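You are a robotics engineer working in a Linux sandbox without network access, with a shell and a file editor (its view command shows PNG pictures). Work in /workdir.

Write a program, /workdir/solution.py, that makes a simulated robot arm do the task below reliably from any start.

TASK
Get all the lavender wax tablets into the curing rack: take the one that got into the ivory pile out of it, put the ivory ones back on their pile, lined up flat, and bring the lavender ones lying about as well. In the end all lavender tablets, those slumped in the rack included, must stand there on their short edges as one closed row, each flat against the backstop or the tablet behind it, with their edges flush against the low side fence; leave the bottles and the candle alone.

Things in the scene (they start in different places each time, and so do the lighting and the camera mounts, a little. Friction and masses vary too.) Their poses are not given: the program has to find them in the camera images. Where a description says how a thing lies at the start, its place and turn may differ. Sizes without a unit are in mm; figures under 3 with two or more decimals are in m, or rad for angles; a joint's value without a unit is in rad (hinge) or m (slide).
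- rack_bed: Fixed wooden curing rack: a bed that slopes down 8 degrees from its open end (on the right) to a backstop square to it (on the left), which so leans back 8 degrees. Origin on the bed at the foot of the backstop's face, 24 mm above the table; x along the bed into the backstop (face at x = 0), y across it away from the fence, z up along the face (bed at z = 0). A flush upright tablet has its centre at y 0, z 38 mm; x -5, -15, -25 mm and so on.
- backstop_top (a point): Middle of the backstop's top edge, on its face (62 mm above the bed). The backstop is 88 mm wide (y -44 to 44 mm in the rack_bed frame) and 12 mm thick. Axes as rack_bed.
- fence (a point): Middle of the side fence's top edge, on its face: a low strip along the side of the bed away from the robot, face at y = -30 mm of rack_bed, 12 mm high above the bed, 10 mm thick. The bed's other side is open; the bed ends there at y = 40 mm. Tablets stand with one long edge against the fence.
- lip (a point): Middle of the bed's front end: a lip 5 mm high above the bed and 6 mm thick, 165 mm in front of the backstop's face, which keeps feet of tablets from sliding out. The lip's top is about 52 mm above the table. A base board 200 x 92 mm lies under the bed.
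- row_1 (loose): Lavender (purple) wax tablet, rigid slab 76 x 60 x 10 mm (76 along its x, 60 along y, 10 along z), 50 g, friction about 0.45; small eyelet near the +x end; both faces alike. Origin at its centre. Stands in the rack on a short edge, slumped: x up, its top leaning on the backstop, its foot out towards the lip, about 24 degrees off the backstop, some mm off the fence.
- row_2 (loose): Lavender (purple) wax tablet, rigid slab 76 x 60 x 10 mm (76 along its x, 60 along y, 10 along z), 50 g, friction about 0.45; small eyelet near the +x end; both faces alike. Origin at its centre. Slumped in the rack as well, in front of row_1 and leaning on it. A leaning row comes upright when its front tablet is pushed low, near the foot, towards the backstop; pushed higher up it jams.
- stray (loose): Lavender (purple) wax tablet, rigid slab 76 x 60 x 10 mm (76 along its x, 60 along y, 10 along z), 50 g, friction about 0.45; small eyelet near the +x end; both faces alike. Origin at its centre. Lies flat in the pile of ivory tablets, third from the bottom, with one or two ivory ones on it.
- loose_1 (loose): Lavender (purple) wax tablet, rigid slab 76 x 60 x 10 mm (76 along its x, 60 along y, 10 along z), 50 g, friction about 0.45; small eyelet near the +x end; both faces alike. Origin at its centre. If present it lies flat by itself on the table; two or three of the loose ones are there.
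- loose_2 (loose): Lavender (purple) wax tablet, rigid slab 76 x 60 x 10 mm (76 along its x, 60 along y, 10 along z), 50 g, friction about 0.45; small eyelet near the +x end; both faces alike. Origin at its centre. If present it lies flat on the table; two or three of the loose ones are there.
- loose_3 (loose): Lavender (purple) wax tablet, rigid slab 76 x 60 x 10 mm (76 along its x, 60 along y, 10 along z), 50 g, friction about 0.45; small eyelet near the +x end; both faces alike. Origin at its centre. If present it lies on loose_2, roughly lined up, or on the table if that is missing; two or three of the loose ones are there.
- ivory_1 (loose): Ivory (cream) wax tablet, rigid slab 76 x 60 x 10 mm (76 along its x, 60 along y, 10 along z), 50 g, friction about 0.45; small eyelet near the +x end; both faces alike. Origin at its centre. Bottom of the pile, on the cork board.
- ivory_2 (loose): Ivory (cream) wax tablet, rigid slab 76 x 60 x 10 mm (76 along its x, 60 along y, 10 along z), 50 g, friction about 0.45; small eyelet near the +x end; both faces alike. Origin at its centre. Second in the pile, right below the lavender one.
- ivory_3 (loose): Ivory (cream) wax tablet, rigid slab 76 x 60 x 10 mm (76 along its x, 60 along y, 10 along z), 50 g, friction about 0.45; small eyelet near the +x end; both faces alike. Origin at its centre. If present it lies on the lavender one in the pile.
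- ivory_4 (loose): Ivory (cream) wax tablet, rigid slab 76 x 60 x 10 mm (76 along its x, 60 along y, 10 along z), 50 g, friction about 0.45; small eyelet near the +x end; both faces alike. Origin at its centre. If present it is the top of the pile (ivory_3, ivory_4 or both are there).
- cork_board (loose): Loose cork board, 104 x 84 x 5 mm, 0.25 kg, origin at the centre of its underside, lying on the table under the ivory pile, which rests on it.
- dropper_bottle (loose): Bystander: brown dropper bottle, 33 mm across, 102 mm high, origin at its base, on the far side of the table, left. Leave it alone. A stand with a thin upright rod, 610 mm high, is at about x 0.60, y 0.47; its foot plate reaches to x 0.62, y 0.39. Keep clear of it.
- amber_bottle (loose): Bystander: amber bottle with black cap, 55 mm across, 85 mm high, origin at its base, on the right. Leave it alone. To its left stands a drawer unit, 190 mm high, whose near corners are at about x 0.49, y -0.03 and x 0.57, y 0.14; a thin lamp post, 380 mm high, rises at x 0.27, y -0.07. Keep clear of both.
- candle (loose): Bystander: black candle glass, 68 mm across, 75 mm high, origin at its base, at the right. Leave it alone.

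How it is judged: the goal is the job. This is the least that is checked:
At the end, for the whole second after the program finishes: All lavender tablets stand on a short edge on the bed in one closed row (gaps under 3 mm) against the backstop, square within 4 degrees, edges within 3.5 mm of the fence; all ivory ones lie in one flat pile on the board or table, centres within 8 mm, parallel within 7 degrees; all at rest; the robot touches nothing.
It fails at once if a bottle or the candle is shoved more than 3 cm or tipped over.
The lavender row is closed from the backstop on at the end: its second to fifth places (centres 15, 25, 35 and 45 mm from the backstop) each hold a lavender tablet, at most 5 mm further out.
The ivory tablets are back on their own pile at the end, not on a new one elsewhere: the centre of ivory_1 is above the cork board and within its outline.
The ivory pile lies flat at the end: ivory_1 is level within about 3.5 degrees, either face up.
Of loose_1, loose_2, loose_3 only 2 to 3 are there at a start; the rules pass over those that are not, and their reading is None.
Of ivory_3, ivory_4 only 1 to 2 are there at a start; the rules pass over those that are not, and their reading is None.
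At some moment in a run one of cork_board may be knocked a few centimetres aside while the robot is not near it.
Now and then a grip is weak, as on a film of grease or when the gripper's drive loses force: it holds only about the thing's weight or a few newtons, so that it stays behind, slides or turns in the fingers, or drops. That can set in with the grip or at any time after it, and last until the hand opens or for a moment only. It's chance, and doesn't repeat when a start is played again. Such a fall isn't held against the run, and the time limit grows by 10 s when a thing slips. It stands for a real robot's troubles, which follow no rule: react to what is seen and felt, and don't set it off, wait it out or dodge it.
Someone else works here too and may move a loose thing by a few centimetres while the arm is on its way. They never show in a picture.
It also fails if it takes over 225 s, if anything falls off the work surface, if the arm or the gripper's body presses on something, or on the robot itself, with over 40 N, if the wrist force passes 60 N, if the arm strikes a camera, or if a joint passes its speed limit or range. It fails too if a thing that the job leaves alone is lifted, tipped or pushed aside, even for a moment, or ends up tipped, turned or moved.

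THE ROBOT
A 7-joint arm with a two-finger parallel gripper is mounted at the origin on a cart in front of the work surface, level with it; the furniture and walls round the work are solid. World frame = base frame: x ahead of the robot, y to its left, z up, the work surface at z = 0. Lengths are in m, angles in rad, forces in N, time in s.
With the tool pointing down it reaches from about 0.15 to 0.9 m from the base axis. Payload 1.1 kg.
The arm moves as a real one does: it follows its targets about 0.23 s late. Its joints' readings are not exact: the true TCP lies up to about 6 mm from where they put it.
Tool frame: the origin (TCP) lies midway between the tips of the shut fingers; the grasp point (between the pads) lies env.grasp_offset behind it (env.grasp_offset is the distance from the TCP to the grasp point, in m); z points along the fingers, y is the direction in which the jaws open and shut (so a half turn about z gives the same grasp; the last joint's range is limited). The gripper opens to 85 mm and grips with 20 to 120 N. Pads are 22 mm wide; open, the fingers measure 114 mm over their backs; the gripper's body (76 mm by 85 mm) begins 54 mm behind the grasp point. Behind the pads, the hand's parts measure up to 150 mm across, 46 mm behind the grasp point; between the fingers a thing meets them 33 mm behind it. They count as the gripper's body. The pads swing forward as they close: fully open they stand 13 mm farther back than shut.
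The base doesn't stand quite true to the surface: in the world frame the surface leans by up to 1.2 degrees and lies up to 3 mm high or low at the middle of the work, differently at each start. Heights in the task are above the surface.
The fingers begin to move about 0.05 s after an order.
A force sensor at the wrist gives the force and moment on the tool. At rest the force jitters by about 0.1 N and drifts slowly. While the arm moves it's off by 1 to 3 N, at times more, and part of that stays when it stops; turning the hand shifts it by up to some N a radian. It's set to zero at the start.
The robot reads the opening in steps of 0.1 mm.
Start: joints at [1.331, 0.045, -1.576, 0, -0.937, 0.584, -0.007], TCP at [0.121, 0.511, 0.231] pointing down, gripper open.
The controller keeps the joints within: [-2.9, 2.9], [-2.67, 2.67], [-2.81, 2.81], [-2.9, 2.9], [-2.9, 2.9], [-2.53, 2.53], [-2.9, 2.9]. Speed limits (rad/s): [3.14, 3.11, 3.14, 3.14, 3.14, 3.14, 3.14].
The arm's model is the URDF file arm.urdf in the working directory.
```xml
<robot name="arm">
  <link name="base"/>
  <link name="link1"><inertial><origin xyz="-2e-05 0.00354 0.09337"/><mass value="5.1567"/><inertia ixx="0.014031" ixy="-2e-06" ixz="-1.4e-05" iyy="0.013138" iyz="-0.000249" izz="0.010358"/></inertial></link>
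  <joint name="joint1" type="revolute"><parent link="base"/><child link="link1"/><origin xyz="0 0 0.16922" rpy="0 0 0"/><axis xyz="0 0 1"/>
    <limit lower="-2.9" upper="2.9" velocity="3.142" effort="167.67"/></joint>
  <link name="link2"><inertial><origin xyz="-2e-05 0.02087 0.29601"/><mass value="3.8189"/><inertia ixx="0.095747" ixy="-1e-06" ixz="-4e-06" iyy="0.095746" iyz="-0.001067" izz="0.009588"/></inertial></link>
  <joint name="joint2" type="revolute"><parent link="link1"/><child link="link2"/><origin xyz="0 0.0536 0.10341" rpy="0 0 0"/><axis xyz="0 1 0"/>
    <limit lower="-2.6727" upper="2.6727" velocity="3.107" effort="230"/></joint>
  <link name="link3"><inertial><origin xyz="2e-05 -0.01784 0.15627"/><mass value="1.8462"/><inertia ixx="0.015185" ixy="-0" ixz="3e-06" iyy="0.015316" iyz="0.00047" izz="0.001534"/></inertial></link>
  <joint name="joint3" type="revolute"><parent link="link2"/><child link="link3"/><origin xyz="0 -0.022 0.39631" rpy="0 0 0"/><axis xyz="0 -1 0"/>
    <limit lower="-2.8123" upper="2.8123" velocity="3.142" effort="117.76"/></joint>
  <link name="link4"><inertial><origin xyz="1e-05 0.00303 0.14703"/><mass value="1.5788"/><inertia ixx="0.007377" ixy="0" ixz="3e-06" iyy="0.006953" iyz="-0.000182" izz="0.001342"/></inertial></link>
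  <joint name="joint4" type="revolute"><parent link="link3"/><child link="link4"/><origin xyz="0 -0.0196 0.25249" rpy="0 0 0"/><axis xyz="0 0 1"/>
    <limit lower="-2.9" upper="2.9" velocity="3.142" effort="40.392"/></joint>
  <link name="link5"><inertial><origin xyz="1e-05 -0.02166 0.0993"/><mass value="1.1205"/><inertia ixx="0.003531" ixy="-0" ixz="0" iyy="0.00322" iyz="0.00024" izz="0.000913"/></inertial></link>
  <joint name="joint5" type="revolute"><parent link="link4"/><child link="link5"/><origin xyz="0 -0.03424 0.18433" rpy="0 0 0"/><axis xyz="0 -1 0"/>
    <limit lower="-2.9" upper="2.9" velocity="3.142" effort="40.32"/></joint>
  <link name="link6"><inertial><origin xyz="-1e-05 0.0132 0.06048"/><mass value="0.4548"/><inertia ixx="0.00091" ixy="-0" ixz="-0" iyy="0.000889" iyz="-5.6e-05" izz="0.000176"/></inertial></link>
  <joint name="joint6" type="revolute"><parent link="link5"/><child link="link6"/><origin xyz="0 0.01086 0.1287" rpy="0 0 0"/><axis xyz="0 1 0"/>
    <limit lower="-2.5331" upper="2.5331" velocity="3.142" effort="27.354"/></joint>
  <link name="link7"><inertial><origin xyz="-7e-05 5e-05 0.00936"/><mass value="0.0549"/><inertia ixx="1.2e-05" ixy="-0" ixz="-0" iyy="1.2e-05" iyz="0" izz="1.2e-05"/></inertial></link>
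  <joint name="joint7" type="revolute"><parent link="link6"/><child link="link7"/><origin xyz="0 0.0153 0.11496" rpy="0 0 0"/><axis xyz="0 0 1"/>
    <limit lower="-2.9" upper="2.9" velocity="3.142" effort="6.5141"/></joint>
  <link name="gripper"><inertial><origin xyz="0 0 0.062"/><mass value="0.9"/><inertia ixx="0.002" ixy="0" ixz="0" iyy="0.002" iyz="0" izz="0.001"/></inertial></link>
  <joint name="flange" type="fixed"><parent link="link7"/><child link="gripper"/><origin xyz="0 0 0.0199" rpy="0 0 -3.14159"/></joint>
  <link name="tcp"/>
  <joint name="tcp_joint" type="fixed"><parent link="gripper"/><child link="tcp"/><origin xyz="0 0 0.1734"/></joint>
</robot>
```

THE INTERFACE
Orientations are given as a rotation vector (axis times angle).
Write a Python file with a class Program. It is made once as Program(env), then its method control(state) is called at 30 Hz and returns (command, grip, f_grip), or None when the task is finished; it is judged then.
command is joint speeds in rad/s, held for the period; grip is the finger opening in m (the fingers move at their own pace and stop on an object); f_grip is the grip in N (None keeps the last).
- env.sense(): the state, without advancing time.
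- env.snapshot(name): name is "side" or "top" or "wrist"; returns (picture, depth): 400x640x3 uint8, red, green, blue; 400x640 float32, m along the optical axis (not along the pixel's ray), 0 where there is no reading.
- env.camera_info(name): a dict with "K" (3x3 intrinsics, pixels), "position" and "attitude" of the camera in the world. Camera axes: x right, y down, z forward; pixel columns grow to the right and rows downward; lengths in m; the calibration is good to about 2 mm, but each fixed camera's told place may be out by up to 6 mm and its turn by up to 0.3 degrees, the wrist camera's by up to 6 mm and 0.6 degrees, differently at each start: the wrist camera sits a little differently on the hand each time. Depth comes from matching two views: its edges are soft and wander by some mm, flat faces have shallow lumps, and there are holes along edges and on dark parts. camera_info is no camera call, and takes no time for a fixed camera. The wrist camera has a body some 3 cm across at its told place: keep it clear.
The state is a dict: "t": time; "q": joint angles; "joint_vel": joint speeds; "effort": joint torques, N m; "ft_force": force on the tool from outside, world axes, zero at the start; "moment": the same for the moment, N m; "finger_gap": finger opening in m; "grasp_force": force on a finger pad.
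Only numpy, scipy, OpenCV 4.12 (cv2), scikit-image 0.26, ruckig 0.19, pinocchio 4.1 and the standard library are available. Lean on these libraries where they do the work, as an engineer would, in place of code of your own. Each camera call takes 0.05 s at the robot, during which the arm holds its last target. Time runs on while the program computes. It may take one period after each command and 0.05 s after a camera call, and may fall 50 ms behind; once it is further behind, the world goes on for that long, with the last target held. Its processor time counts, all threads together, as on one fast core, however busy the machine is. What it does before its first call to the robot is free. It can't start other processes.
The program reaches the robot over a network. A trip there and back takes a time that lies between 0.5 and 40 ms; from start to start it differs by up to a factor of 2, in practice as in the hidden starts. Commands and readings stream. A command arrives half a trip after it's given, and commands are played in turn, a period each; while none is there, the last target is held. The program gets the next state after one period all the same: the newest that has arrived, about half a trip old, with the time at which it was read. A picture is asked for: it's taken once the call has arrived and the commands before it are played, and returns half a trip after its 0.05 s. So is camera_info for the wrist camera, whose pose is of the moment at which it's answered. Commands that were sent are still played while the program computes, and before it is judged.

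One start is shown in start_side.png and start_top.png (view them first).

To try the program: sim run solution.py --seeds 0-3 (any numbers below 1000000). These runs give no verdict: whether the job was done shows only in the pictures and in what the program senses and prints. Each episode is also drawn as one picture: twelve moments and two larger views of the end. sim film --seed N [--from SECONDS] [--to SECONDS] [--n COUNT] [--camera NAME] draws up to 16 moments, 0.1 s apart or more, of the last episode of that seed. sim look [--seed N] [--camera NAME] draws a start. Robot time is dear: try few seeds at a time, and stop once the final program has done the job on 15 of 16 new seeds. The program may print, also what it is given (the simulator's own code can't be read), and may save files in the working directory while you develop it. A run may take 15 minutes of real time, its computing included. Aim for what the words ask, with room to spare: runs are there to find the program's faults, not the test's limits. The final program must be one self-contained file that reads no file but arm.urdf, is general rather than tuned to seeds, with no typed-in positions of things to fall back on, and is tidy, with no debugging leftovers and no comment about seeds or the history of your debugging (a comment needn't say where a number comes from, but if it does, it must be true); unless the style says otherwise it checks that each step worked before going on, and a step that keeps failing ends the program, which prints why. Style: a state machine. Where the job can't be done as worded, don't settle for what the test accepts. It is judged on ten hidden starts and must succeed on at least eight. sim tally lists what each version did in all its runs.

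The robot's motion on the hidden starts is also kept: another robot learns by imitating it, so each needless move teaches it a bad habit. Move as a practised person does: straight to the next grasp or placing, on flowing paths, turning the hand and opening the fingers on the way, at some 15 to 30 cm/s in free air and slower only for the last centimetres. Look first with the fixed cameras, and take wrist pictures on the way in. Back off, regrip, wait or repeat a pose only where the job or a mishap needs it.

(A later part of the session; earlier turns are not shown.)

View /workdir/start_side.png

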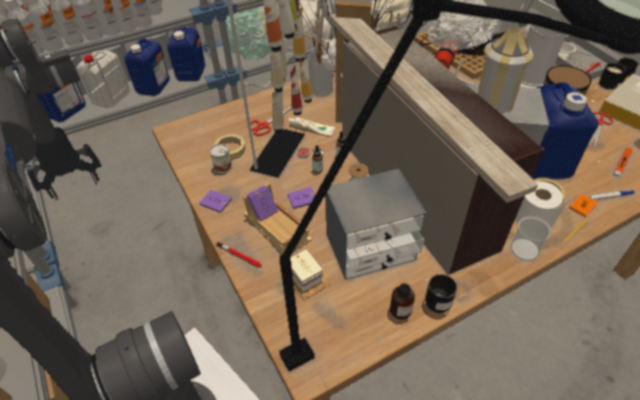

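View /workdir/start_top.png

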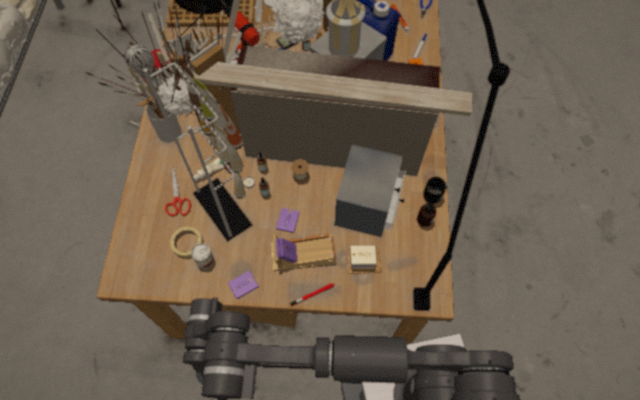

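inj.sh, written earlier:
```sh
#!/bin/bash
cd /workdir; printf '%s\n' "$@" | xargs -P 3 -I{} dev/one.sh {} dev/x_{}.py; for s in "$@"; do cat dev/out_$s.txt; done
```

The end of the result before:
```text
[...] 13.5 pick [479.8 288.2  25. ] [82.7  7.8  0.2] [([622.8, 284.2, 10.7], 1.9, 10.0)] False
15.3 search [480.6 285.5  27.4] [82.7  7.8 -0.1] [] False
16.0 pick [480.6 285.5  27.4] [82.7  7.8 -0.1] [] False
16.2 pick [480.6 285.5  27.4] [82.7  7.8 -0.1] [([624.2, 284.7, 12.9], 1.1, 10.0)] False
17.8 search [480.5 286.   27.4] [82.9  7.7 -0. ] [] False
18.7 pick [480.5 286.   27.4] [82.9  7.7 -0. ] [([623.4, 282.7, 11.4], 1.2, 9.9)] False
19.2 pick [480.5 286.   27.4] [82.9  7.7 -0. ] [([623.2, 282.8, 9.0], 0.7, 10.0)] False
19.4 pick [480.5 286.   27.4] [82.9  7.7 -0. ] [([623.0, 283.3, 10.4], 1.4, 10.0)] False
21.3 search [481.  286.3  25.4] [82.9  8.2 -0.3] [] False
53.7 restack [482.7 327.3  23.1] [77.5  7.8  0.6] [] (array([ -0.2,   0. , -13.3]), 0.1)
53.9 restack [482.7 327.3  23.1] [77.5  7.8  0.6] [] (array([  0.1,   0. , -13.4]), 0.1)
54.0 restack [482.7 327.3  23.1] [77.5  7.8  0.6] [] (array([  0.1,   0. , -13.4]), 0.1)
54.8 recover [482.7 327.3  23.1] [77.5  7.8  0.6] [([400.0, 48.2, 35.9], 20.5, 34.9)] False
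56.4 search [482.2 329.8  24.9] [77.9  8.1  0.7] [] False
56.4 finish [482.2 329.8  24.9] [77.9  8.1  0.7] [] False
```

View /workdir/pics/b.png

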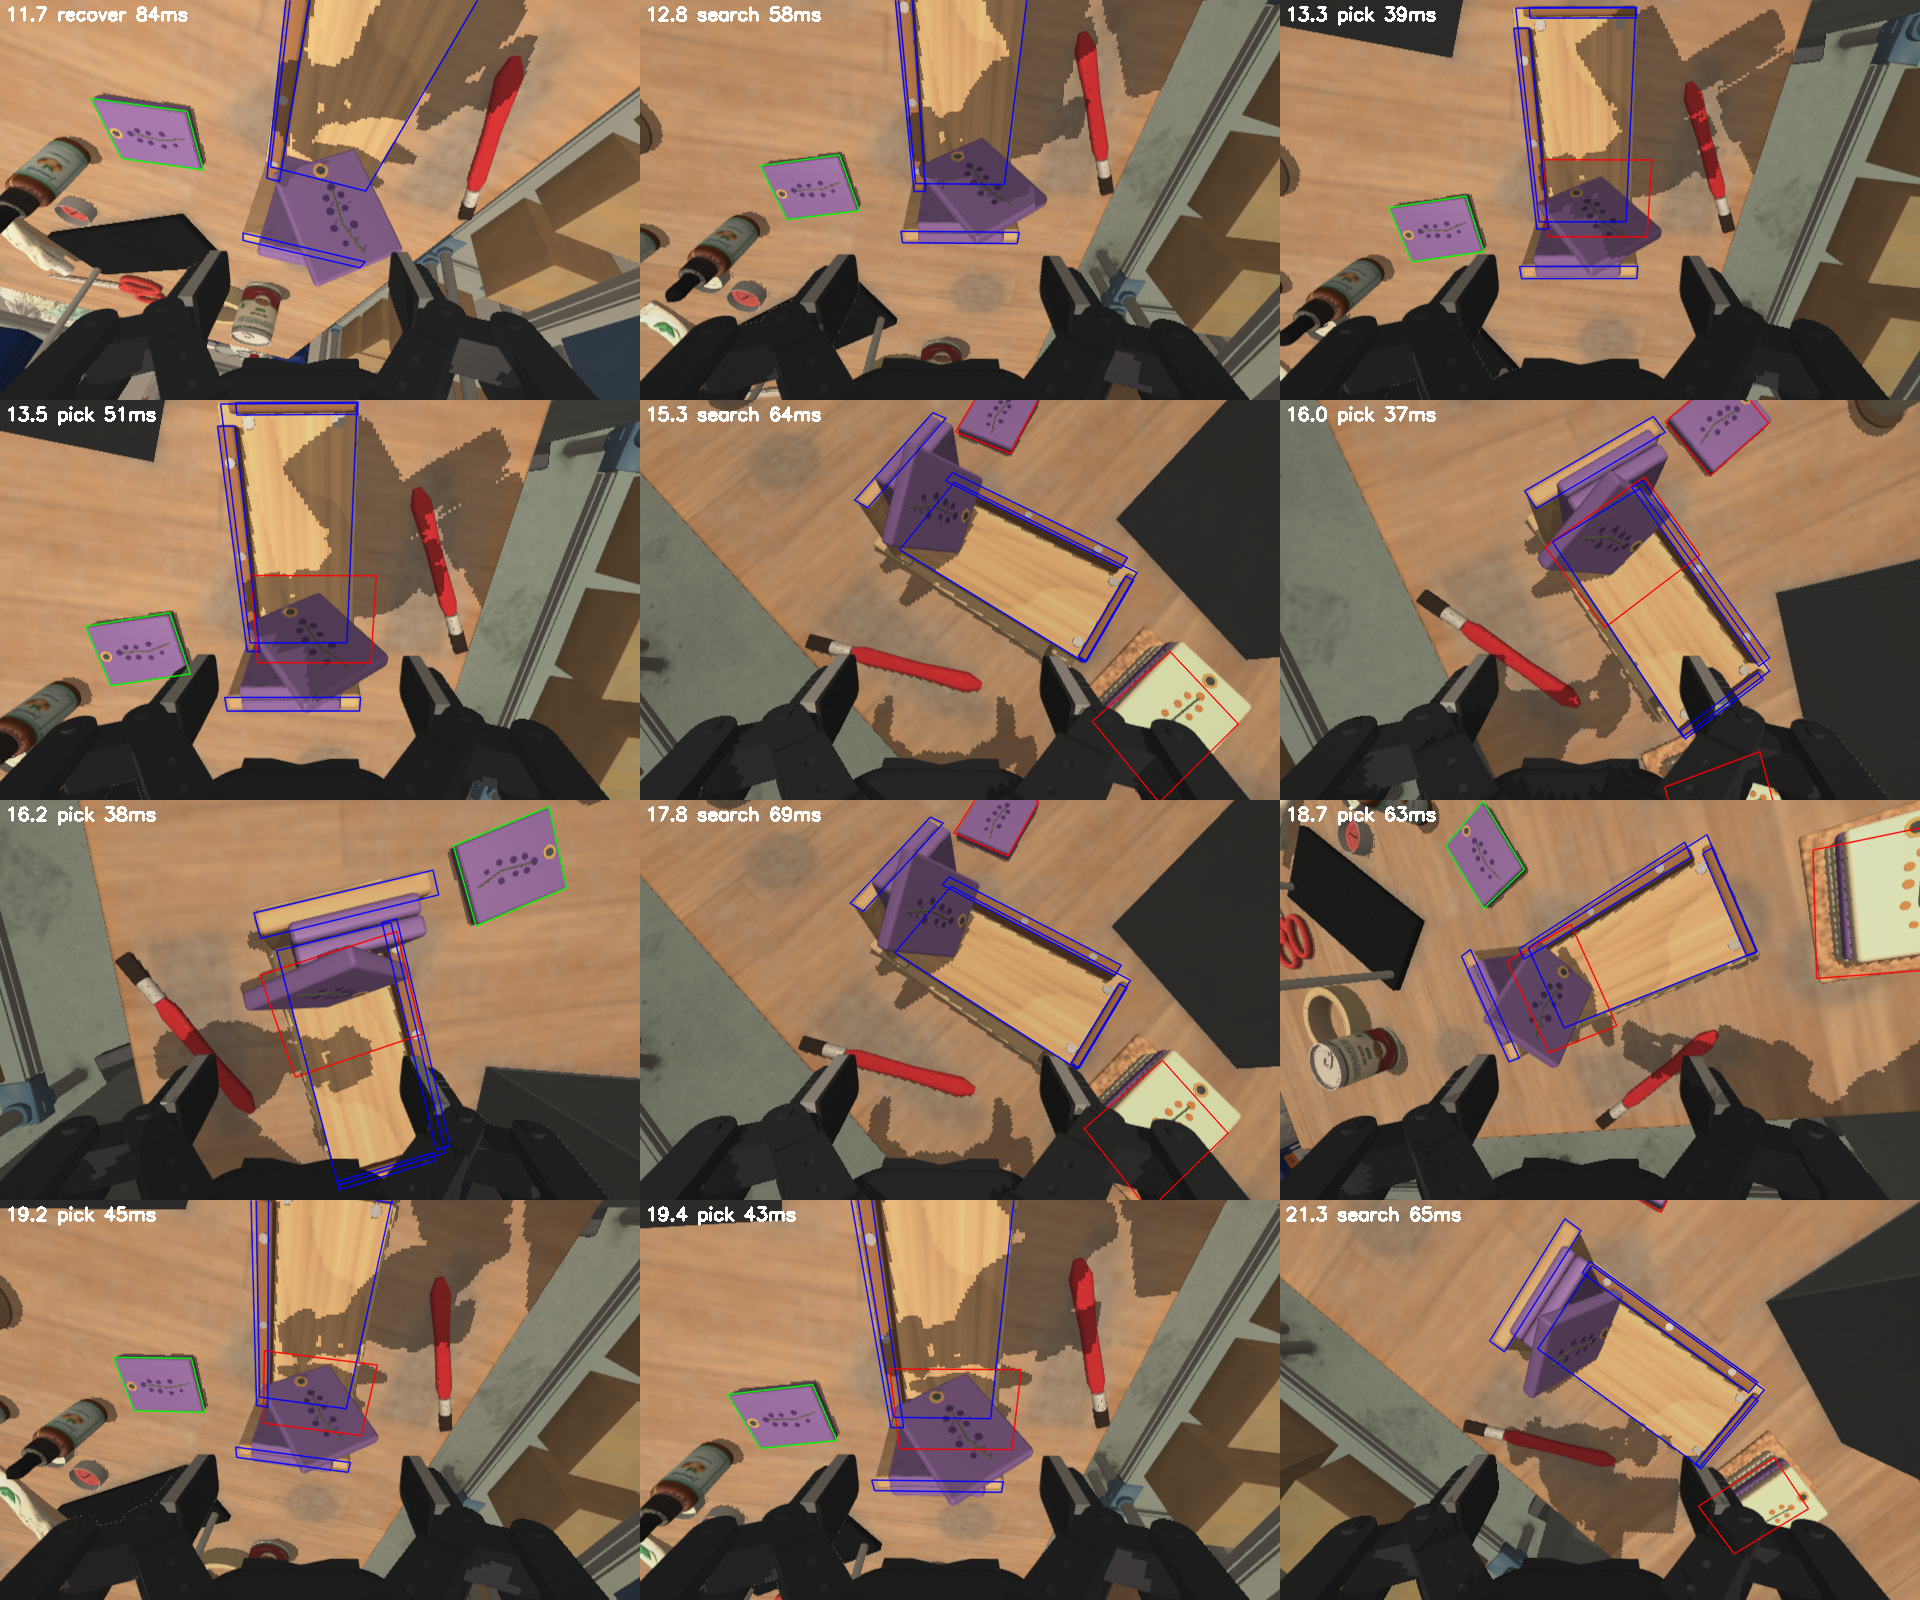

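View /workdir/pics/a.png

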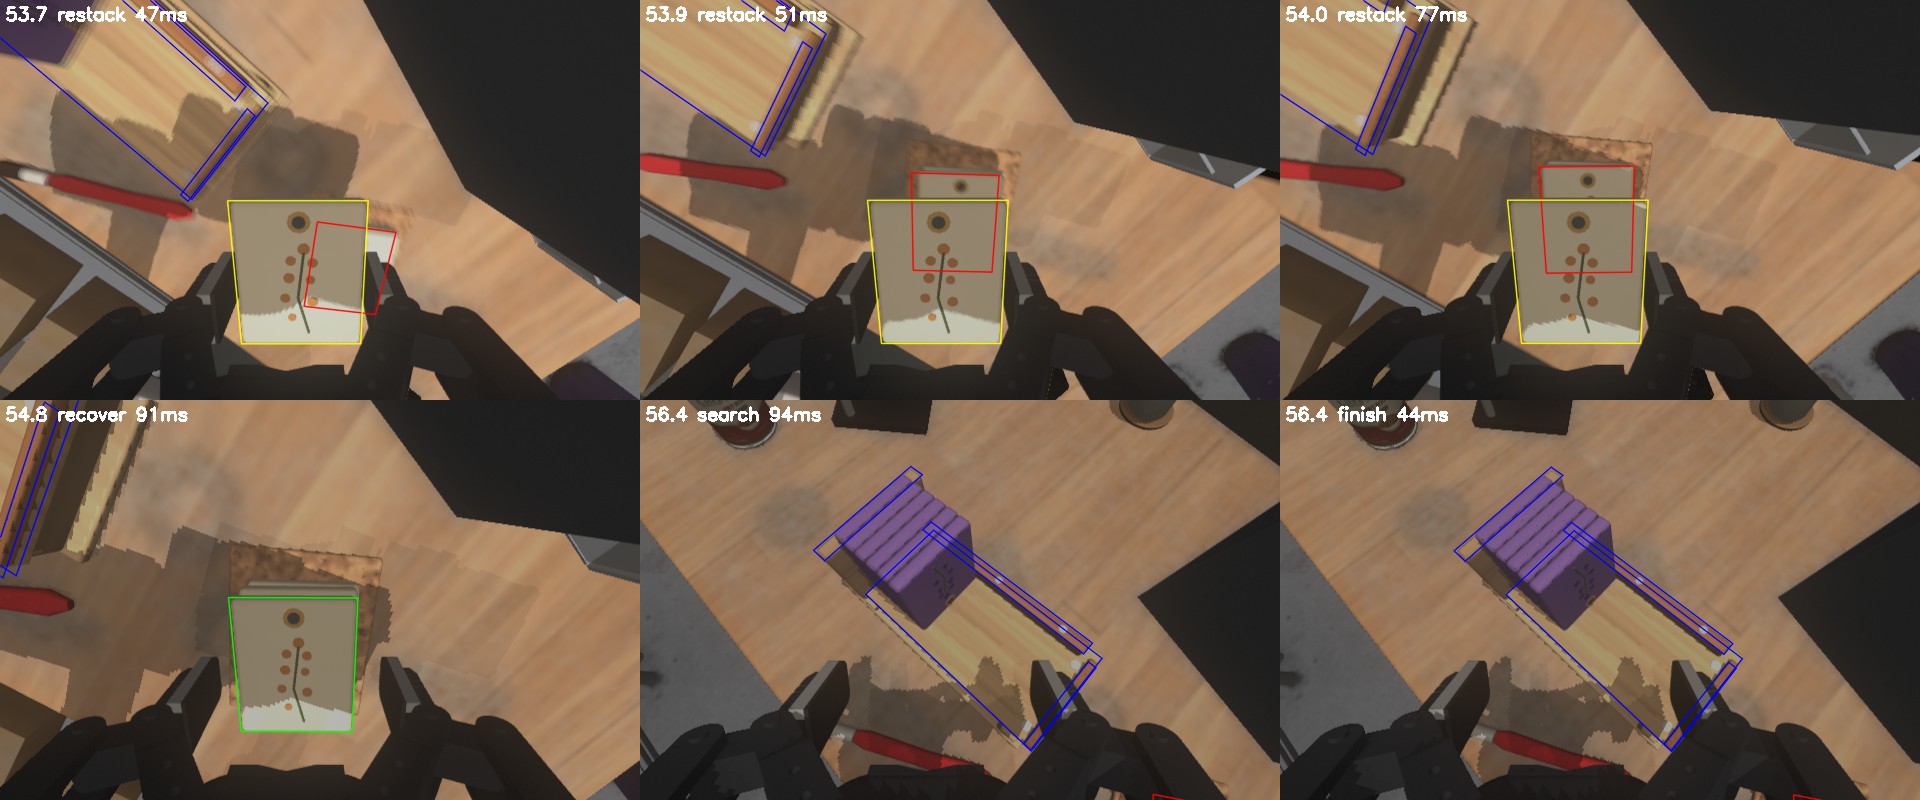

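```bash
cd /workdir && PYTHONPATH=dev python - <<'P'
from ed import Ed
e=Ed()
e.between('    def stands_in_row(','    def near_stacks(','''    def stands_in_row(self, face):
        """Whether a face is that of a tablet on its short edge on the bed, which pushing can put in line."""
        local = inv(self.rack) @ face
        return (-0.15 < local[0, 3] < 0 and abs(local[1, 3]) < 0.018 and abs(local[1, 0]) < 0.14
                and abs(local[2, 0]) > 0.75 and abs(local[1, 2]) < 0.3 and local[0, 2] < 0)

    def tablets(self):
        return self.row + sum(stack.layers for stack in self.stacks)

''')
e.rep('''    misplaced: bool = False         # the top one was laid down out of line
''','''    misplaced: int = 0              # so many at the top have come down out of line
''')
e.rep('''        self.misplaced = False
''','''        self.misplaced = max(0, self.misplaced + min(0, layers))

    def check_top(self, layers, wanted):
        """Note whether the layers that were last put on are in line with the face wanted."""
        in_line = plan_distance(self.face, wanted) < 0.004 and apart(self.face, wanted)[1] < np.radians(3.5)
        self.misplaced = 0 if in_line else layers
''')
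e.rep('''        pile.misplaced = plan_distance(pile.face, wanted) > 0.004 or apart(pile.face, wanted)[1] > np.radians(3.5)
''','''        pile.check_top(load.layers, wanted)
''')
e.rep('''        return int((stack.askew or stack.misplaced) and stack.layers > 1)''','''        return min(most, max(stack.askew, stack.misplaced), stack.layers - 1)''')
e.rep('''        in_row = (in_rack[:, 0] > self.row_foot - 0.015) & self.over_rack(points, 0.006) & (in_rack[:, 2] > -0.008)''',
'''        in_row = (in_rack[:, 0] > self.row_foot - 0.022) & self.over_rack(points, 0.02) & (heights > 0.022)''')
e.rep('''        side, flush = max(0.002, scene.row_side), (WIDTH - OPEN) / 2''','''        side, flush = np.clip(scene.row_side, 0.002, 0.009), (WIDTH - OPEN) / 2''')
e.rep('''    def lies_in_rack(self, stack):''','''    def note_row(self, view):
        """Take stock of the row after a mishap near it."""
        front = self.note_row_front(view)
        if front is not None and self.stands_in_row(front):
            self.count_row(front)
        elif not any(map(self.lies_in_rack, self.stacks)):
            self.note_row_reach(view)

    def note_row_reach(self, view):
        """Note how far out the lavender in the rack reaches, whatever its order."""
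        points = view.sample(1, view.lavender)
        x = apply(inv(self.rack), points[self.over_rack(points)])[:, 0]
        if len(x) > 50:
            self.row_foot, self.row_closed = np.percentile(x, 2), False

    def lies_in_rack(self, stack):''')
e.rep('''        row = top.sample(1, top.lavender)
        scene.row_foot = np.percentile(apply(inv(rack), row[scene.over_rack(row)])[:, 0], 2)
''','''        scene.note_row_reach(top)
''')
e.between('''        lost, self.load, self.lost_at = self.load, None, here''','''    def search(self):''','''        lost, self.load, self.lost_at = self.load, None, here
        if not lost:
            return "search"
        count, row, top, layers = scene.tablets(), scene.row, scene.pile.face, scene.pile.layers
        yield from self.set_fingers(min(OPEN, lost.width + 0.016))
        yield from self.wait(0.2)
        at_row = plan_distance(self.tcp(), scene.slot(row + 1)) < 0.06
        view = self.look(rack=at_row, anywhere=True)
        if at_row:
            scene.note_row(view)
            self.leave_along(-0.035 * self.tcp()[:3, 2])
        if scene.pile.layers > layers and not lost.lavender:
            scene.pile.check_top(scene.pile.layers - layers, top)
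        return "choose" if scene.tablets() >= count + lost.layers else "search"

''')
e.rep('''        front = scene.note_row_front(view) if at_rack and not self.load else None
        if front is not None:
            scene.count_row(front)
        if not self.load:
            scene.note_rough(view, True)
''','''        if not self.load:
            if at_rack:
                scene.note_row(view)
            scene.note_rough(view, True)
''')
e.rep('''        if front is None:
            raise Mishap("no tablet stands''','''        if front is None or not scene.stands_in_row(front):
            raise Mishap("no tablet stands''')
e.save()
P
grep -n "row_foot" solution.py
```

```text
769:        self.row_foot = 0.0         # where the front tablet's foot is in the rack frame: how far out
837:        self.row_foot, self.row_side, _ = apply(face, np.array([foot, 0, 0]))
845:                           and abs(self.row_foot + self.row * THICK) < 0.003)
861:            self.row_foot, self.row_closed = np.percentile(x, 2), False
927:        in_row = (in_rack[:, 0] > self.row_foot - 0.022) & self.over_rack(points, 0.02) & (heights > 0.022)
986:            boxes.append((self.rack, [[self.row_foot + 0.004, -WIDTH / 2, 0], [0, WIDTH / 2, LENGTH / 3]]))
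1454:        foot, end = scene.row_foot, 0.007 - scene.row * THICK
1479:        scene.row_foot = (inv(scene.rack) @ self.tcp())[0, 3] - hand_in_rack(self.push_lean, gap, 0, 0, 0)[0, 3]
1480:        yield from self.slide(at(scene.row_foot - 0.006, 0.004), at(scene.row_foot - 0.006, 0.015))
1487:        depth = min(-0.0035, scene.row_foot + 0.024)
1493:        touched = yield from self.slide(at(scene.row_foot - 0.004, side, 0.017), at(depth - 0.002, side),
```

```bash
cd /workdir && mk(){ (echo "PLAN=$2"; cat dev/inj.py) > dev/x_$1.py; }
mk 17 "[('stand',.10,.3),('stand',.001,.3)]"
mk 18 "[('stand',.085,.3),('stand',.075,.3),('stand',.11,.3)]"
mk 19 "[('stand',.12,.3),('stand',.095,.3),('restack',.11,.3)]"
dev/inj.sh 17 18 19
```

```text
seed 17: stopped at 235.01 s: out of time (235.01 s, 1.0 s of it while the program computed)
  peaks (forces smoothed over 0.04 s; joint_speed as a share of its limit): {'wrist_N': 25.62, 'joint_speed': 0.61}; upsets: ['cork_board knocked at 17.3 s']
          row front [-20.  -0.  38.] tilt 0.0
       6.9 s  2 tablets stand in the row
      10.1 s  holding 1 lavender
       INJECT stand 0.1 0.3 11.3 tcp in rack [-0.029 -0.021  0.123]
      11.6 s  stand: the tablet slipped out of the hand
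          row front [-37.3 -12.2  39.1] tilt 9.3
      13.7 s  holding 1 lavender
      20.7 s  upright_row: the row gave way
          row front [-20.3   1.5  38. ] tilt 0.3
      25.1 s  holding 1 lavender
          row front [-30.3   0.2  38. ] tilt 0.1
      28.2 s  3 tablets stand in the row
      30.8 s  holding 1 lavender
          row front [-40.1   0.6  38. ] tilt 0.1
      33.7 s  4 tablets stand in the row
      35.0 s  pick: the tablet lies elsewhere
      36.6 s  holding 1 ivory
      37.2 s  lay_aside: the tablet slipped out of the hand
      39.1 s  holding 1 ivory
      43.9 s  holding 1 lavender
          row front [-49.8   0.1  38. ] tilt 0.1
      46.7 s  5 tablets stand in the row
      49.5 s  holding 1 ivory
      52.2 s  3 tablets lie on the pile
      53.1 s  finish: a tablet is missing
          row front [-50.1   0.5  38. ] tilt 0.1
      54.8 s  finish: a tablet is missing
      56.1 s  finish: a tablet is missing
          row front [-49.5  -0.   38. ] tilt 0.5
      62.5 s  5 tablets stand in the row
      63.6 s  finish: a tablet is missing
          row front [-50.    0.1  38. ] tilt 0.5
      64.7 s  finish: a tablet is missing
      66.1 s  finish: a tablet is missing
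          row front [-50.3  -0.2  38. ] tilt 0.3
      72.6 s  5 tablets stand in the row
      73.7 s  finish: a tablet is missing
          row front [-50.    0.7  38. ] tilt 0.5
      74.8 s  finish: a tablet is missing
      76.2 s  finish: a tablet is missing
          row front [-49.8  -0.3  38. ] tilt 0.3
      82.6 s  5 tablets stand in the row
      83.7 s  finish: a tablet is missing
          row front [-50.1  -0.2  38. ] tilt 0.1
      84.8 s  finish: a tablet is missing
      86.3 s  finish: a tablet is missing
          row front [-50.1  -0.3  38. ] tilt 0.6
      92.8 s  5 tablets stand in the row
      93.9 s  finish: a tablet is missing
          row front [-49.9  -0.   38. ] tilt 0.2
      95.0 s  finish: a tablet is missing
      96.4 s  finish: a tablet is missing
          row front [-50.2   0.2  38. ] tilt 0.2
     102.9 s  5 tablets stand in the row
     104.0 s  finish: a tablet is missing
          row front [-49.9   0.5  38. ] tilt 0.6
     105.2 s  finish: a tablet is missing
     106.5 s  finish: a tablet is missing
          row front [-50.1   0.1  38. ] tilt 0.4
     113.0 s  5 tablets stand in the row
     114.1 s  finish: a tablet is missing
          row front [-49.9   0.3  38.1] tilt 0.7
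     115.3 s  finish: a tablet is missing
     116.6 s  finish: a tablet is missing
          row front [-50.   -0.1  38. ] tilt 0.4
     123.1 s  5 tablets stand in the row
     124.2 s  finish: a tablet is missing
          row front [-50.    0.1  38. ] tilt 0.2
     125.4 s  finish: a tablet is missing
     126.7 s  finish: a tablet is missing
          row front [-50.6   0.   38. ] tilt 0.2
     133.2 s  5 tablets stand in the row
     134.3 s  finish: a tablet is missing
          row front [-50.4   0.3  37.9] tilt 0.4
     135.5 s  finish: a tablet is missing
     136.8 s  finish: a tablet is missing
          row front [-49.9   0.1  38. ] tilt 0.3
     143.2 s  5 tablets stand in the row
     144.3 s  finish: a tablet is missing
          row front [-50.    0.2  38. ] tilt 0.3
     145.5 s  finish: a tablet is missing
     146.8 s  finish: a tablet is missing
          row front [-49.8  -0.3  38. ] tilt 0.4
     153.3 s  5 tablets stand in the row
     154.4 s  finish: a tablet is missing
          row front [-50.    0.7  38. ] tilt 0.1
     155.6 s  finish: a tablet is missing
     156.9 s  finish: a tablet is missing
          row front [-49.7  -0.2  38. ] tilt 0.3
     163.4 s  5 tablets stand in the row
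     164.5 s  finish: a tablet is missing
          row front [-50.1   0.6  38. ] tilt 0.3
     165.7 s  finish: a tablet is missing
     167.0 s  finish: a tablet is missing
          row front [-50.2  -0.1  38. ] tilt 0.2
     173.5 s  5 tablets stand in the row
     174.6 s  finish: a tablet is missing
          row front [-50.1   0.1  38. ] tilt 0.4
     175.8 s  finish: a tablet is missing
     177.1 s  finish: a tablet is missing
          row front [-50.5  -0.1  38. ] tilt 0.2
     183.6 s  5 tablets stand in the row
     184.7 s  finish: a tablet is missing
          row front [-50.    0.6  38. ] tilt 0.3
     185.9 s  finish: a tablet is missing
     187.2 s  finish: a tablet is missing
          row front [-50.5   0.4  38. ] tilt 0.2
     193.7 s  5 tablets stand in the row
     194.8 s  finish: a tablet is missing
          row front [-49.9   0.5  38. ] tilt 0.9
     196.0 s  finish: a tablet is missing
     197.4 s  finish: a tablet is missing
          row front [-49.9  -0.1  38. ] tilt 0.3
     203.8 s  5 tablets stand in the row
     205.0 s  finish: a tablet is missing
          row front [-50.2   0.1  38. ] tilt 0.2
     206.1 s  finish: a tablet is missing
     207.5 s  finish: a tablet is missing
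          row front [-50.2  -0.   38. ] tilt 0.1
     214.0 s  5 tablets stand in the row
     215.1 s  finish: a tablet is missing
          row front [-49.9   0.3  38. ] tilt 0.0
     216.3 s  finish: a tablet is missing
     217.7 s  finish: a tablet is missing
          row front [-50.2  -0.   38. ] tilt 0.2
     224.2 s  5 tablets stand in the row
     225.3 s  finish: a tablet is missing
          row front [-50.1   0.5  38. ] tilt 0.2
     226.5 s  finish: a tablet is missing
     227.8 s  finish: a tablet is missing
          row front [-50.6   0.2  38. ] tilt 0.2
     234.3 s  5 tablets stand in the row
seed 17 drawn, picture: /workdir/pics/film_51_17.png
version 20, dev/t_17.py: 1 runs, on seeds 17; peak wrist force 26 N, highest fall 50 mm, largest shift of a thing to be left alone 17 mm
seed 18: ran (93.1 s, 1.62 s of it while the program computed)
  peaks (forces smoothed over 0.04 s; joint_speed as a share of its limit): {'wrist_N': 22.29, 'joint_speed': 0.66}; upsets: ['loose_1 was moved 35 mm at 2.5 s', 'cork_board knocked at 17.9 s']
          row front [-20.2  -0.3  38. ] tilt 0.1
       6.9 s  2 tablets stand in the row
      10.3 s  holding 1 lavender
       INJECT stand 0.085 0.3 12.0 tcp in rack [-0.043  0.006  0.104]
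      12.3 s  stand: the tablet slipped out of the hand
      14.2 s  pick: no clear grasp
      22.7 s  holding 1 lavender
          row front [-20.    0.1  38. ] tilt 0.1
      30.9 s  2 tablets stand in the row
      34.1 s  holding 1 lavender
       INJECT stand 0.075 0.3 35.8 tcp in rack [-0.055  0.047  0.061]
      36.1 s  stand: the tablet slipped out of the hand
          row front [-38.7  11.4  39.3] tilt 13.9
          row front [-30.5   0.1  38. ] tilt 0.5
      41.1 s  3 tablets stand in the row
      44.5 s  holding 1 lavender
       INJECT stand 0.11 0.3 46.0 tcp in rack [-0.016  0.037  0.13 ]
      46.3 s  stand: the tablet slipped out of the hand
          row front [-30.2  -0.2  38. ] tilt 0.1
      47.7 s  pick: the tablet lies elsewhere
      50.0 s  holding 1 lavender
      55.1 s  holding 1 lavender
      57.2 s  stand: the hand met something
          row front [-40.2   0.1  38. ] tilt 0.2
      59.8 s  4 tablets stand in the row
      61.6 s  pick: the tablet lies elsewhere
      63.2 s  holding 1 lavender
      67.5 s  holding 1 lavender
          row front [-50.4   1.1  38. ] tilt 0.3
      70.5 s  5 tablets stand in the row
      72.8 s  pick: the tablet lies elsewhere
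      74.3 s  holding 1 ivory
      80.2 s  holding 1 lavender
      82.2 s  stand: the hand met something
          row front [-60.1   0.1  38. ] tilt 0.2
      84.8 s  6 tablets stand in the row
      88.0 s  holding 1 ivory
      90.7 s  3 tablets lie on the pile
      91.5 s  done: 6 lavender tablets in the row, 3 ivory ones on the pile
seed 18 drawn, picture: /workdir/pics/film_50_18.png
version 19, dev/t_18.py: 1 runs, on seeds 18; peak wrist force 22 N, highest fall 32 mm, largest shift of a thing to be left alone 20 mm
seed 19: ran (70.35 s, 5.12 s of it while the program computed)
  peaks (forces smoothed over 0.04 s; joint_speed as a share of its limit): {'wrist_N': 23.86, 'joint_speed': 0.65}; upsets: ['cork_board knocked at 7.0 s']
          row front [-20.3   0.2  38. ] tilt 0.2
       6.9 s  2 tablets stand in the row
       9.6 s  holding 1 lavender
       INJECT stand 0.12 0.3 10.4 tcp in rack [-0.076 -0.104  0.047]
      10.7 s  stand: the tablet slipped out of the hand
      13.0 s  holding 1 lavender
      17.5 s  holding 1 lavender
       INJECT stand 0.095 0.3 18.3 tcp in rack [-0.06  -0.081  0.05 ]
      18.6 s  stand: the tablet slipped out of the hand
      21.1 s  holding 1 lavender
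      26.1 s  holding 1 lavender
      30.9 s  holding 1 lavender
          row front [-30.1   0.4  38. ] tilt 0.2
      33.8 s  3 tablets stand in the row
      37.0 s  holding 1 lavender
          row front [-40.2   0.3  38. ] tilt 0.1
      40.0 s  4 tablets stand in the row
      43.1 s  holding 1 lavender
          row front [-50.2   2.   38. ] tilt 0.2
      46.1 s  5 tablets stand in the row
      47.6 s  pick: the stack is not as expected
      49.7 s  holding 2 ivory
      51.3 s  lay_aside: the tablet is not to be seen in the hand
      60.3 s  holding 1 lavender
      65.8 s  holding 1 lavender
      65.8 s  stand: the tablet cannot be stood up with this grip
      65.8 s  lay_aside: no place to lay the tablet flat
      65.8 s  giving up in let_down: no free place on the table
seed 19 drawn, picture: /workdir/pics/film_49_19.png
version 18, dev/t_19.py: 1 runs, on seeds 19; peak wrist force 24 N, highest fall 31 mm, largest shift of a thing to be left alone 14 mm
```

```bash
cd /workdir && python dev/lg.py 19 47 66 p; python dev/sm.py 19 | tail -14; python dev/lg.py 18 56.6 57.4 r 1;  python dev/lg.py 18 81.6 82.3 r 1
```

View /workdir/pics/a.png

```text
47.1 pick [482.4 297.   23.4] [77.5  8.7  0.6] [] False
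47.4 pick [482.4 297.   23.4] [77.5  8.7  0.6] [([436.6, 45.9, 57.4], 7.4, 54.8)] False
48.4 pick [482.4 297.   23.4] [77.5  8.7  0.6] [([435.9, 49.2, 57.9], 7.7, 54.9)] False
48.7 pick [482.4 297.   23.4] [77.5  8.7  0.6] [([431.9, 50.3, 57.3], 9.1, 54.8)] False
49.4 pick [482.4 297.   23.4] [77.5  8.7  0.6] [([429.2, 48.4, 56.9], 8.1, 54.7)] False
50.7 lay_aside [482.4 297.   23.4] [77.5  8.7  0.6] [([434.1, 48.0, 38.0], 8.9, 34.8)] (array([  2.6,  -0. , -19.6]), -38.2)
51.1 lay_aside [482.4 297.   23.4] [77.5  8.7  0.6] [] (array([  2.6,  -0. , -19.6]), -38.2)
58.2 search [482.4 297.   23.4] [77.5  8.7  0.6] [([434.9, 48.6, 37.4], 8.1, 34.8), ([335.8, 141.4, 20.9], -62.7, 19.9)] False
59.0 pick [482.4 297.   23.4] [77.5  8.7  0.6] [([436.5, 47.1, 37.4], 8.9, 34.9), ([337.2, 140.0, 20.9], -62.5, 19.9)] False
59.3 pick [482.4 297.   23.4] [77.5  8.7  0.6] [([437.5, 45.5, 37.1], 8.6, 34.9)] False
59.5 pick [482.4 297.   23.4] [77.5  8.7  0.6] [([437.9, 45.2, 37.1], 8.7, 34.9)] False
60.1 pick [482.4 297.   23.4] [77.5  8.7  0.6] [([437.6, 44.6, 36.9], 8.6, 34.8)] False
61.8 lay_aside [482.4 297.   23.4] [77.5  8.7  0.6] [([437.5, 48.6, 26.1], 6.7, 24.8)] (array([  0.6,   0. , -15.8]), 0.0)
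62.1 lay_aside [482.4 297.   23.4] [77.5  8.7  0.6] [] (array([  0.4,   0. , -15.8]), -0.1)
63.5 lay_aside [482.4 297.   23.4] [77.5  8.7  0.6] [([593.0, 232.6, 9.8], 43.7, 10.0)] False
64.6 pick [482.4 297.   23.4] [77.5  8.7  0.6] [([592.7, 232.8, 9.4], 42.8, 9.9)] False
65.4 pick [482.4 297.   23.4] [77.5  8.7  0.6] [([591.9, 233.6, 8.9], 43.5, 9.9)] False
   33.8 pick        3.1s len 0.39 direct 0.19 zmax 0.13 vmax 0.28 cpu  148ms Fmax  5.2 at 36.9 [-0.  1.  5.] grip 0
   37.0 stand       3.0s len 0.36 direct 0.20 zmax 0.13 vmax 0.25 cpu   68ms Fmax 15.9 at 39.8 [ -6. -13.   6.] grip 38
   40.0 check_row   0.1s len 0.00 direct 0.00 zmax 0.06 vmax 0.00 cpu    0ms Fmax  0.6 at 40.0 [ 0. -1. -0.] grip 0
   40.0 pick        3.0s len 0.34 direct 0.19 zmax 0.13 vmax 0.28 cpu  144ms Fmax  4.9 at 43.0 [-0.  3.  4.] grip 0
   43.1 stand       3.0s len 0.35 direct 0.20 zmax 0.11 vmax 0.26 cpu   69ms Fmax 19.1 at 45.9 [ -6. -13.  12.] grip 37
   46.0 check_row   0.1s len 0.00 direct 0.00 zmax 0.06 vmax 0.00 cpu    0ms Fmax  0.7 at 46.1 [ 0. -1. -0.] grip 0
   46.1 pick        1.5s len 0.21 direct 0.20 zmax 0.09 vmax 0.27 cpu  181ms Fmax  5.0 at 46.9 [-3.  2. -3.] grip 0
   47.6 pick        2.1s len 0.13 direct 0.05 zmax 0.09 vmax 0.14 cpu  204ms Fmax 11.2 at 49.7 [ 0. -1. 11.] grip 0
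   49.7 lay_aside   1.6s len 0.19 direct 0.17 zmax 0.07 vmax 0.24 cpu  185ms Fmax  8.2 at 49.9 [-2. -0.  8.] grip 39
   51.3 let_down    3.8s len 0.34 direct 0.28 zmax 0.08 vmax 0.28 cpu  143ms Fmax  7.0 at 54.9 [-1. -0.  7.] grip 39
   55.1 search      3.1s len 0.15 direct 0.13 zmax 0.11 vmax 0.21 cpu   57ms Fmax  2.9 at 57.0 [-1.  3.  0.] grip 0
   58.2 pick        2.1s len 0.24 direct 0.23 zmax 0.11 vmax 0.29 cpu  279ms Fmax 24.8 at 60.3 [-2. -0. 25.] grip 0
   60.3 lay_aside   3.2s len 0.36 direct 0.24 zmax 0.11 vmax 0.30 cpu  613ms Fmax 24.6 at 60.3 [-2. -0. 25.] grip 39
   63.5 pick        2.4s len 0.09 direct 0.01 zmax 0.04 vmax 0.18 cpu  227ms Fmax 11.4 at 65.8 [ 0.  1. 11.] grip 0
56.64 stand     [-57.3  38.7  48.3] [-65.9  63.5  55.8] [-2.7 -0.5 -0.4] 57.7 38.5 0ms
56.67 stand     [-55.4  31.4  46. ] [-64.2  57.4  53.4] [-1.7 -1.9 -1.3] 57.7 38.5 0ms
56.71 stand     [-54.1  25.1  43.9] [-62.7  51.3  51. ] [-1.4 -1.9 -0.6] 57.7 38.5 0ms
56.74 stand     [-53.3  19.7  41.9] [-61.2  44.9  48.8] [-0.2 -0.7  0. ] 57.7 38.5 0ms
56.77 stand     [-52.8  15.2  39.9] [-59.6  38.7  46.7] [-0.2 -1.6 -0.1] 57.7 38.5 0ms
56.81 stand     [-52.4  11.6  38. ] [-58.   32.8  44.7] [-0.3 -0.8 -0.6] 57.7 38.5 38ms
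56.89 stand     [-51.9   8.7  36. ] [-55.4  20.9  40.2] [-0.5 -2.1 -0.8] 57.7 38.5 0ms
56.92 stand     [-51.2   6.6  33.9] [-54.8  17.3  38.9] [-1.2 -1.6 -3. ] 57.7 38.5 0ms
56.96 stand     [-50.1   5.4  32. ] [-54.4  14.1  37.8] [-1.6 -1.2 -2.6] 57.7 38.5 0ms
56.99 stand     [-48.8   4.7  30.5] [-53.9  11.2  36.9] [-0.2 -2.4 -1. ] 57.7 38.5 0ms
57.02 stand     [-47.4   4.   29.4] [-53.4   8.9  36. ] [ 0.4 -1.8 -0.3] 57.7 38.5 0ms
57.06 stand     [-46.2   3.4  28.8] [-52.6   7.   34.9] [ 0.2 -1.9 -0.6] 57.7 38.5 0ms
57.09 stand     [-45.    2.8  28.5] [-51.8   5.5  33.6] [ 0.8 -2.4  0.3] 57.7 38.5 0ms
57.12 stand     [-44.    2.3  28.4] [-51.    4.9  31.6] [-0.4 -2.2 -0.2] 57.7 38.5 0ms
57.16 stand     [-43.2   1.9  28.3] [-50.    5.1  29.6] [-0.5 -1.7  0.6] 57.7 38.5 0ms
57.19 recover   [-49.3   4.6  32.6] [-48.5   5.1  28.7] [-3.  -1.9 14. ] 57.7 39.0 3ms
57.23 recover   [-49.3   4.6  32.7] [-46.6   4.6  28.8] [-1.1 -1.8  5.1] 57.7 38.7 0ms
57.26 recover   [-49.4   4.5  33. ] [-45.4   4.1  28.8] [-1.5 -0.2  5.9] 57.7 38.8 0ms
57.29 recover   [-49.5   4.5  33.7] [-44.9   3.9  28.9] [-0.1 -1.2  1.4] 57.7 38.5 0ms
57.33 recover   [-49.8   4.3  34.9] [-44.9   3.9  28.9] [-0.2 -1.4  0.5] 57.7 38.5 0ms
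57.36 recover   [-50.1   4.1  36.7] [-45.    3.8  29.1] [-0.1 -1.2 -0.3] 57.7 38.5 0ms
57.39 recover   [-50.5   3.9  39.4] [-45.5   3.5  29.5] [ 0.1 -1.2 -0.7] 57.7 38.5 0ms
81.60 stand     [-89.6  12.9  51.7] [-107.     7.5   59.3] [ 0.3 -0.5  1.2] 57.5 38.5 0ms
81.63 stand     [-86.   13.3  49.5] [-103.1    7.2   58.7] [ 0.4 -0.4  2.1] 57.5 38.5 0ms
81.67 stand     [-82.7  13.4  47.3] [-99.1   7.6  57.4] [ 0.2 -0.6  0.6] 57.5 38.5 0ms
81.70 stand     [-79.8  13.1  45.1] [-95.2   8.4  55.7] [ 0.3  0.  -0.6] 57.5 38.5 0ms
81.73 stand     [-77.3  12.4  42.7] [-91.5   9.3  53.7] [-1.   0.4 -1. ] 57.5 38.5 0ms
81.77 stand     [-75.2  11.1  40.1] [-88.   10.1  51.4] [ 1.3 -0.4  0.4] 57.5 38.5 0ms
81.80 stand     [-73.4   9.5  37.4] [-84.8  10.6  49.1] [ 0.7 -1.2 -0.6] 57.5 38.5 41ms
81.88 stand     [-71.9   7.9  34.7] [-78.2  10.1  42.9] [-0.2 -1.2  0.7] 57.5 38.5 0ms
81.92 stand     [-70.6   6.8  32.3] [-76.5   9.4  40.3] [ 0.3 -1.5  0.4] 57.5 38.5 0ms
81.95 stand     [-69.2   6.   30.4] [-75.3   8.5  37.7] [ 0.2 -1.2  1.3] 57.5 38.5 0ms
81.98 stand     [-67.9   5.2  29. ] [-74.3   7.4  35.2] [-0.  -2.3  0.7] 57.5 38.5 0ms
82.02 stand     [-66.5   4.4  28.1] [-73.4   6.4  32.7] [-0.5 -1.6 -0.5] 57.5 38.5 0ms
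82.05 stand     [-65.2   3.6  27.6] [-72.5   5.6  30.4] [-0.7 -1.4  0.1] 57.5 38.5 0ms
82.08 stand     [-64.1   2.9  27.4] [-71.5   5.3  28.4] [ 0.4 -2.4  0.1] 57.5 38.5 0ms
82.12 stand     [-63.1   2.3  27.3] [-70.6   5.7  26.5] [-1.8 -3.3  8.8] 57.5 39.2 0ms
82.15 recover   [-70.1   6.1  30.4] [-69.1   5.6  26.5] [-4.1  2.  15.5] 57.5 39.6 1ms
82.18 recover   [-70.1   6.1  30.5] [-67.5   5.   26.8] [-1.4 -1.8  5.2] 57.5 39.2 0ms
82.22 recover   [-70.2   6.1  30.8] [-66.5   4.8  26.6] [-0.9 -0.8  6.9] 57.5 39.0 0ms
82.25 recover   [-70.3   6.2  31.5] [-66.1   4.8  26.7] [ 0.1 -1.6  2.9] 57.5 38.8 0ms
82.28 recover   [-70.6   6.3  32.6] [-66.1   4.8  26.7] [ 0.1 -1.1  0.8] 57.5 38.7 0ms
```

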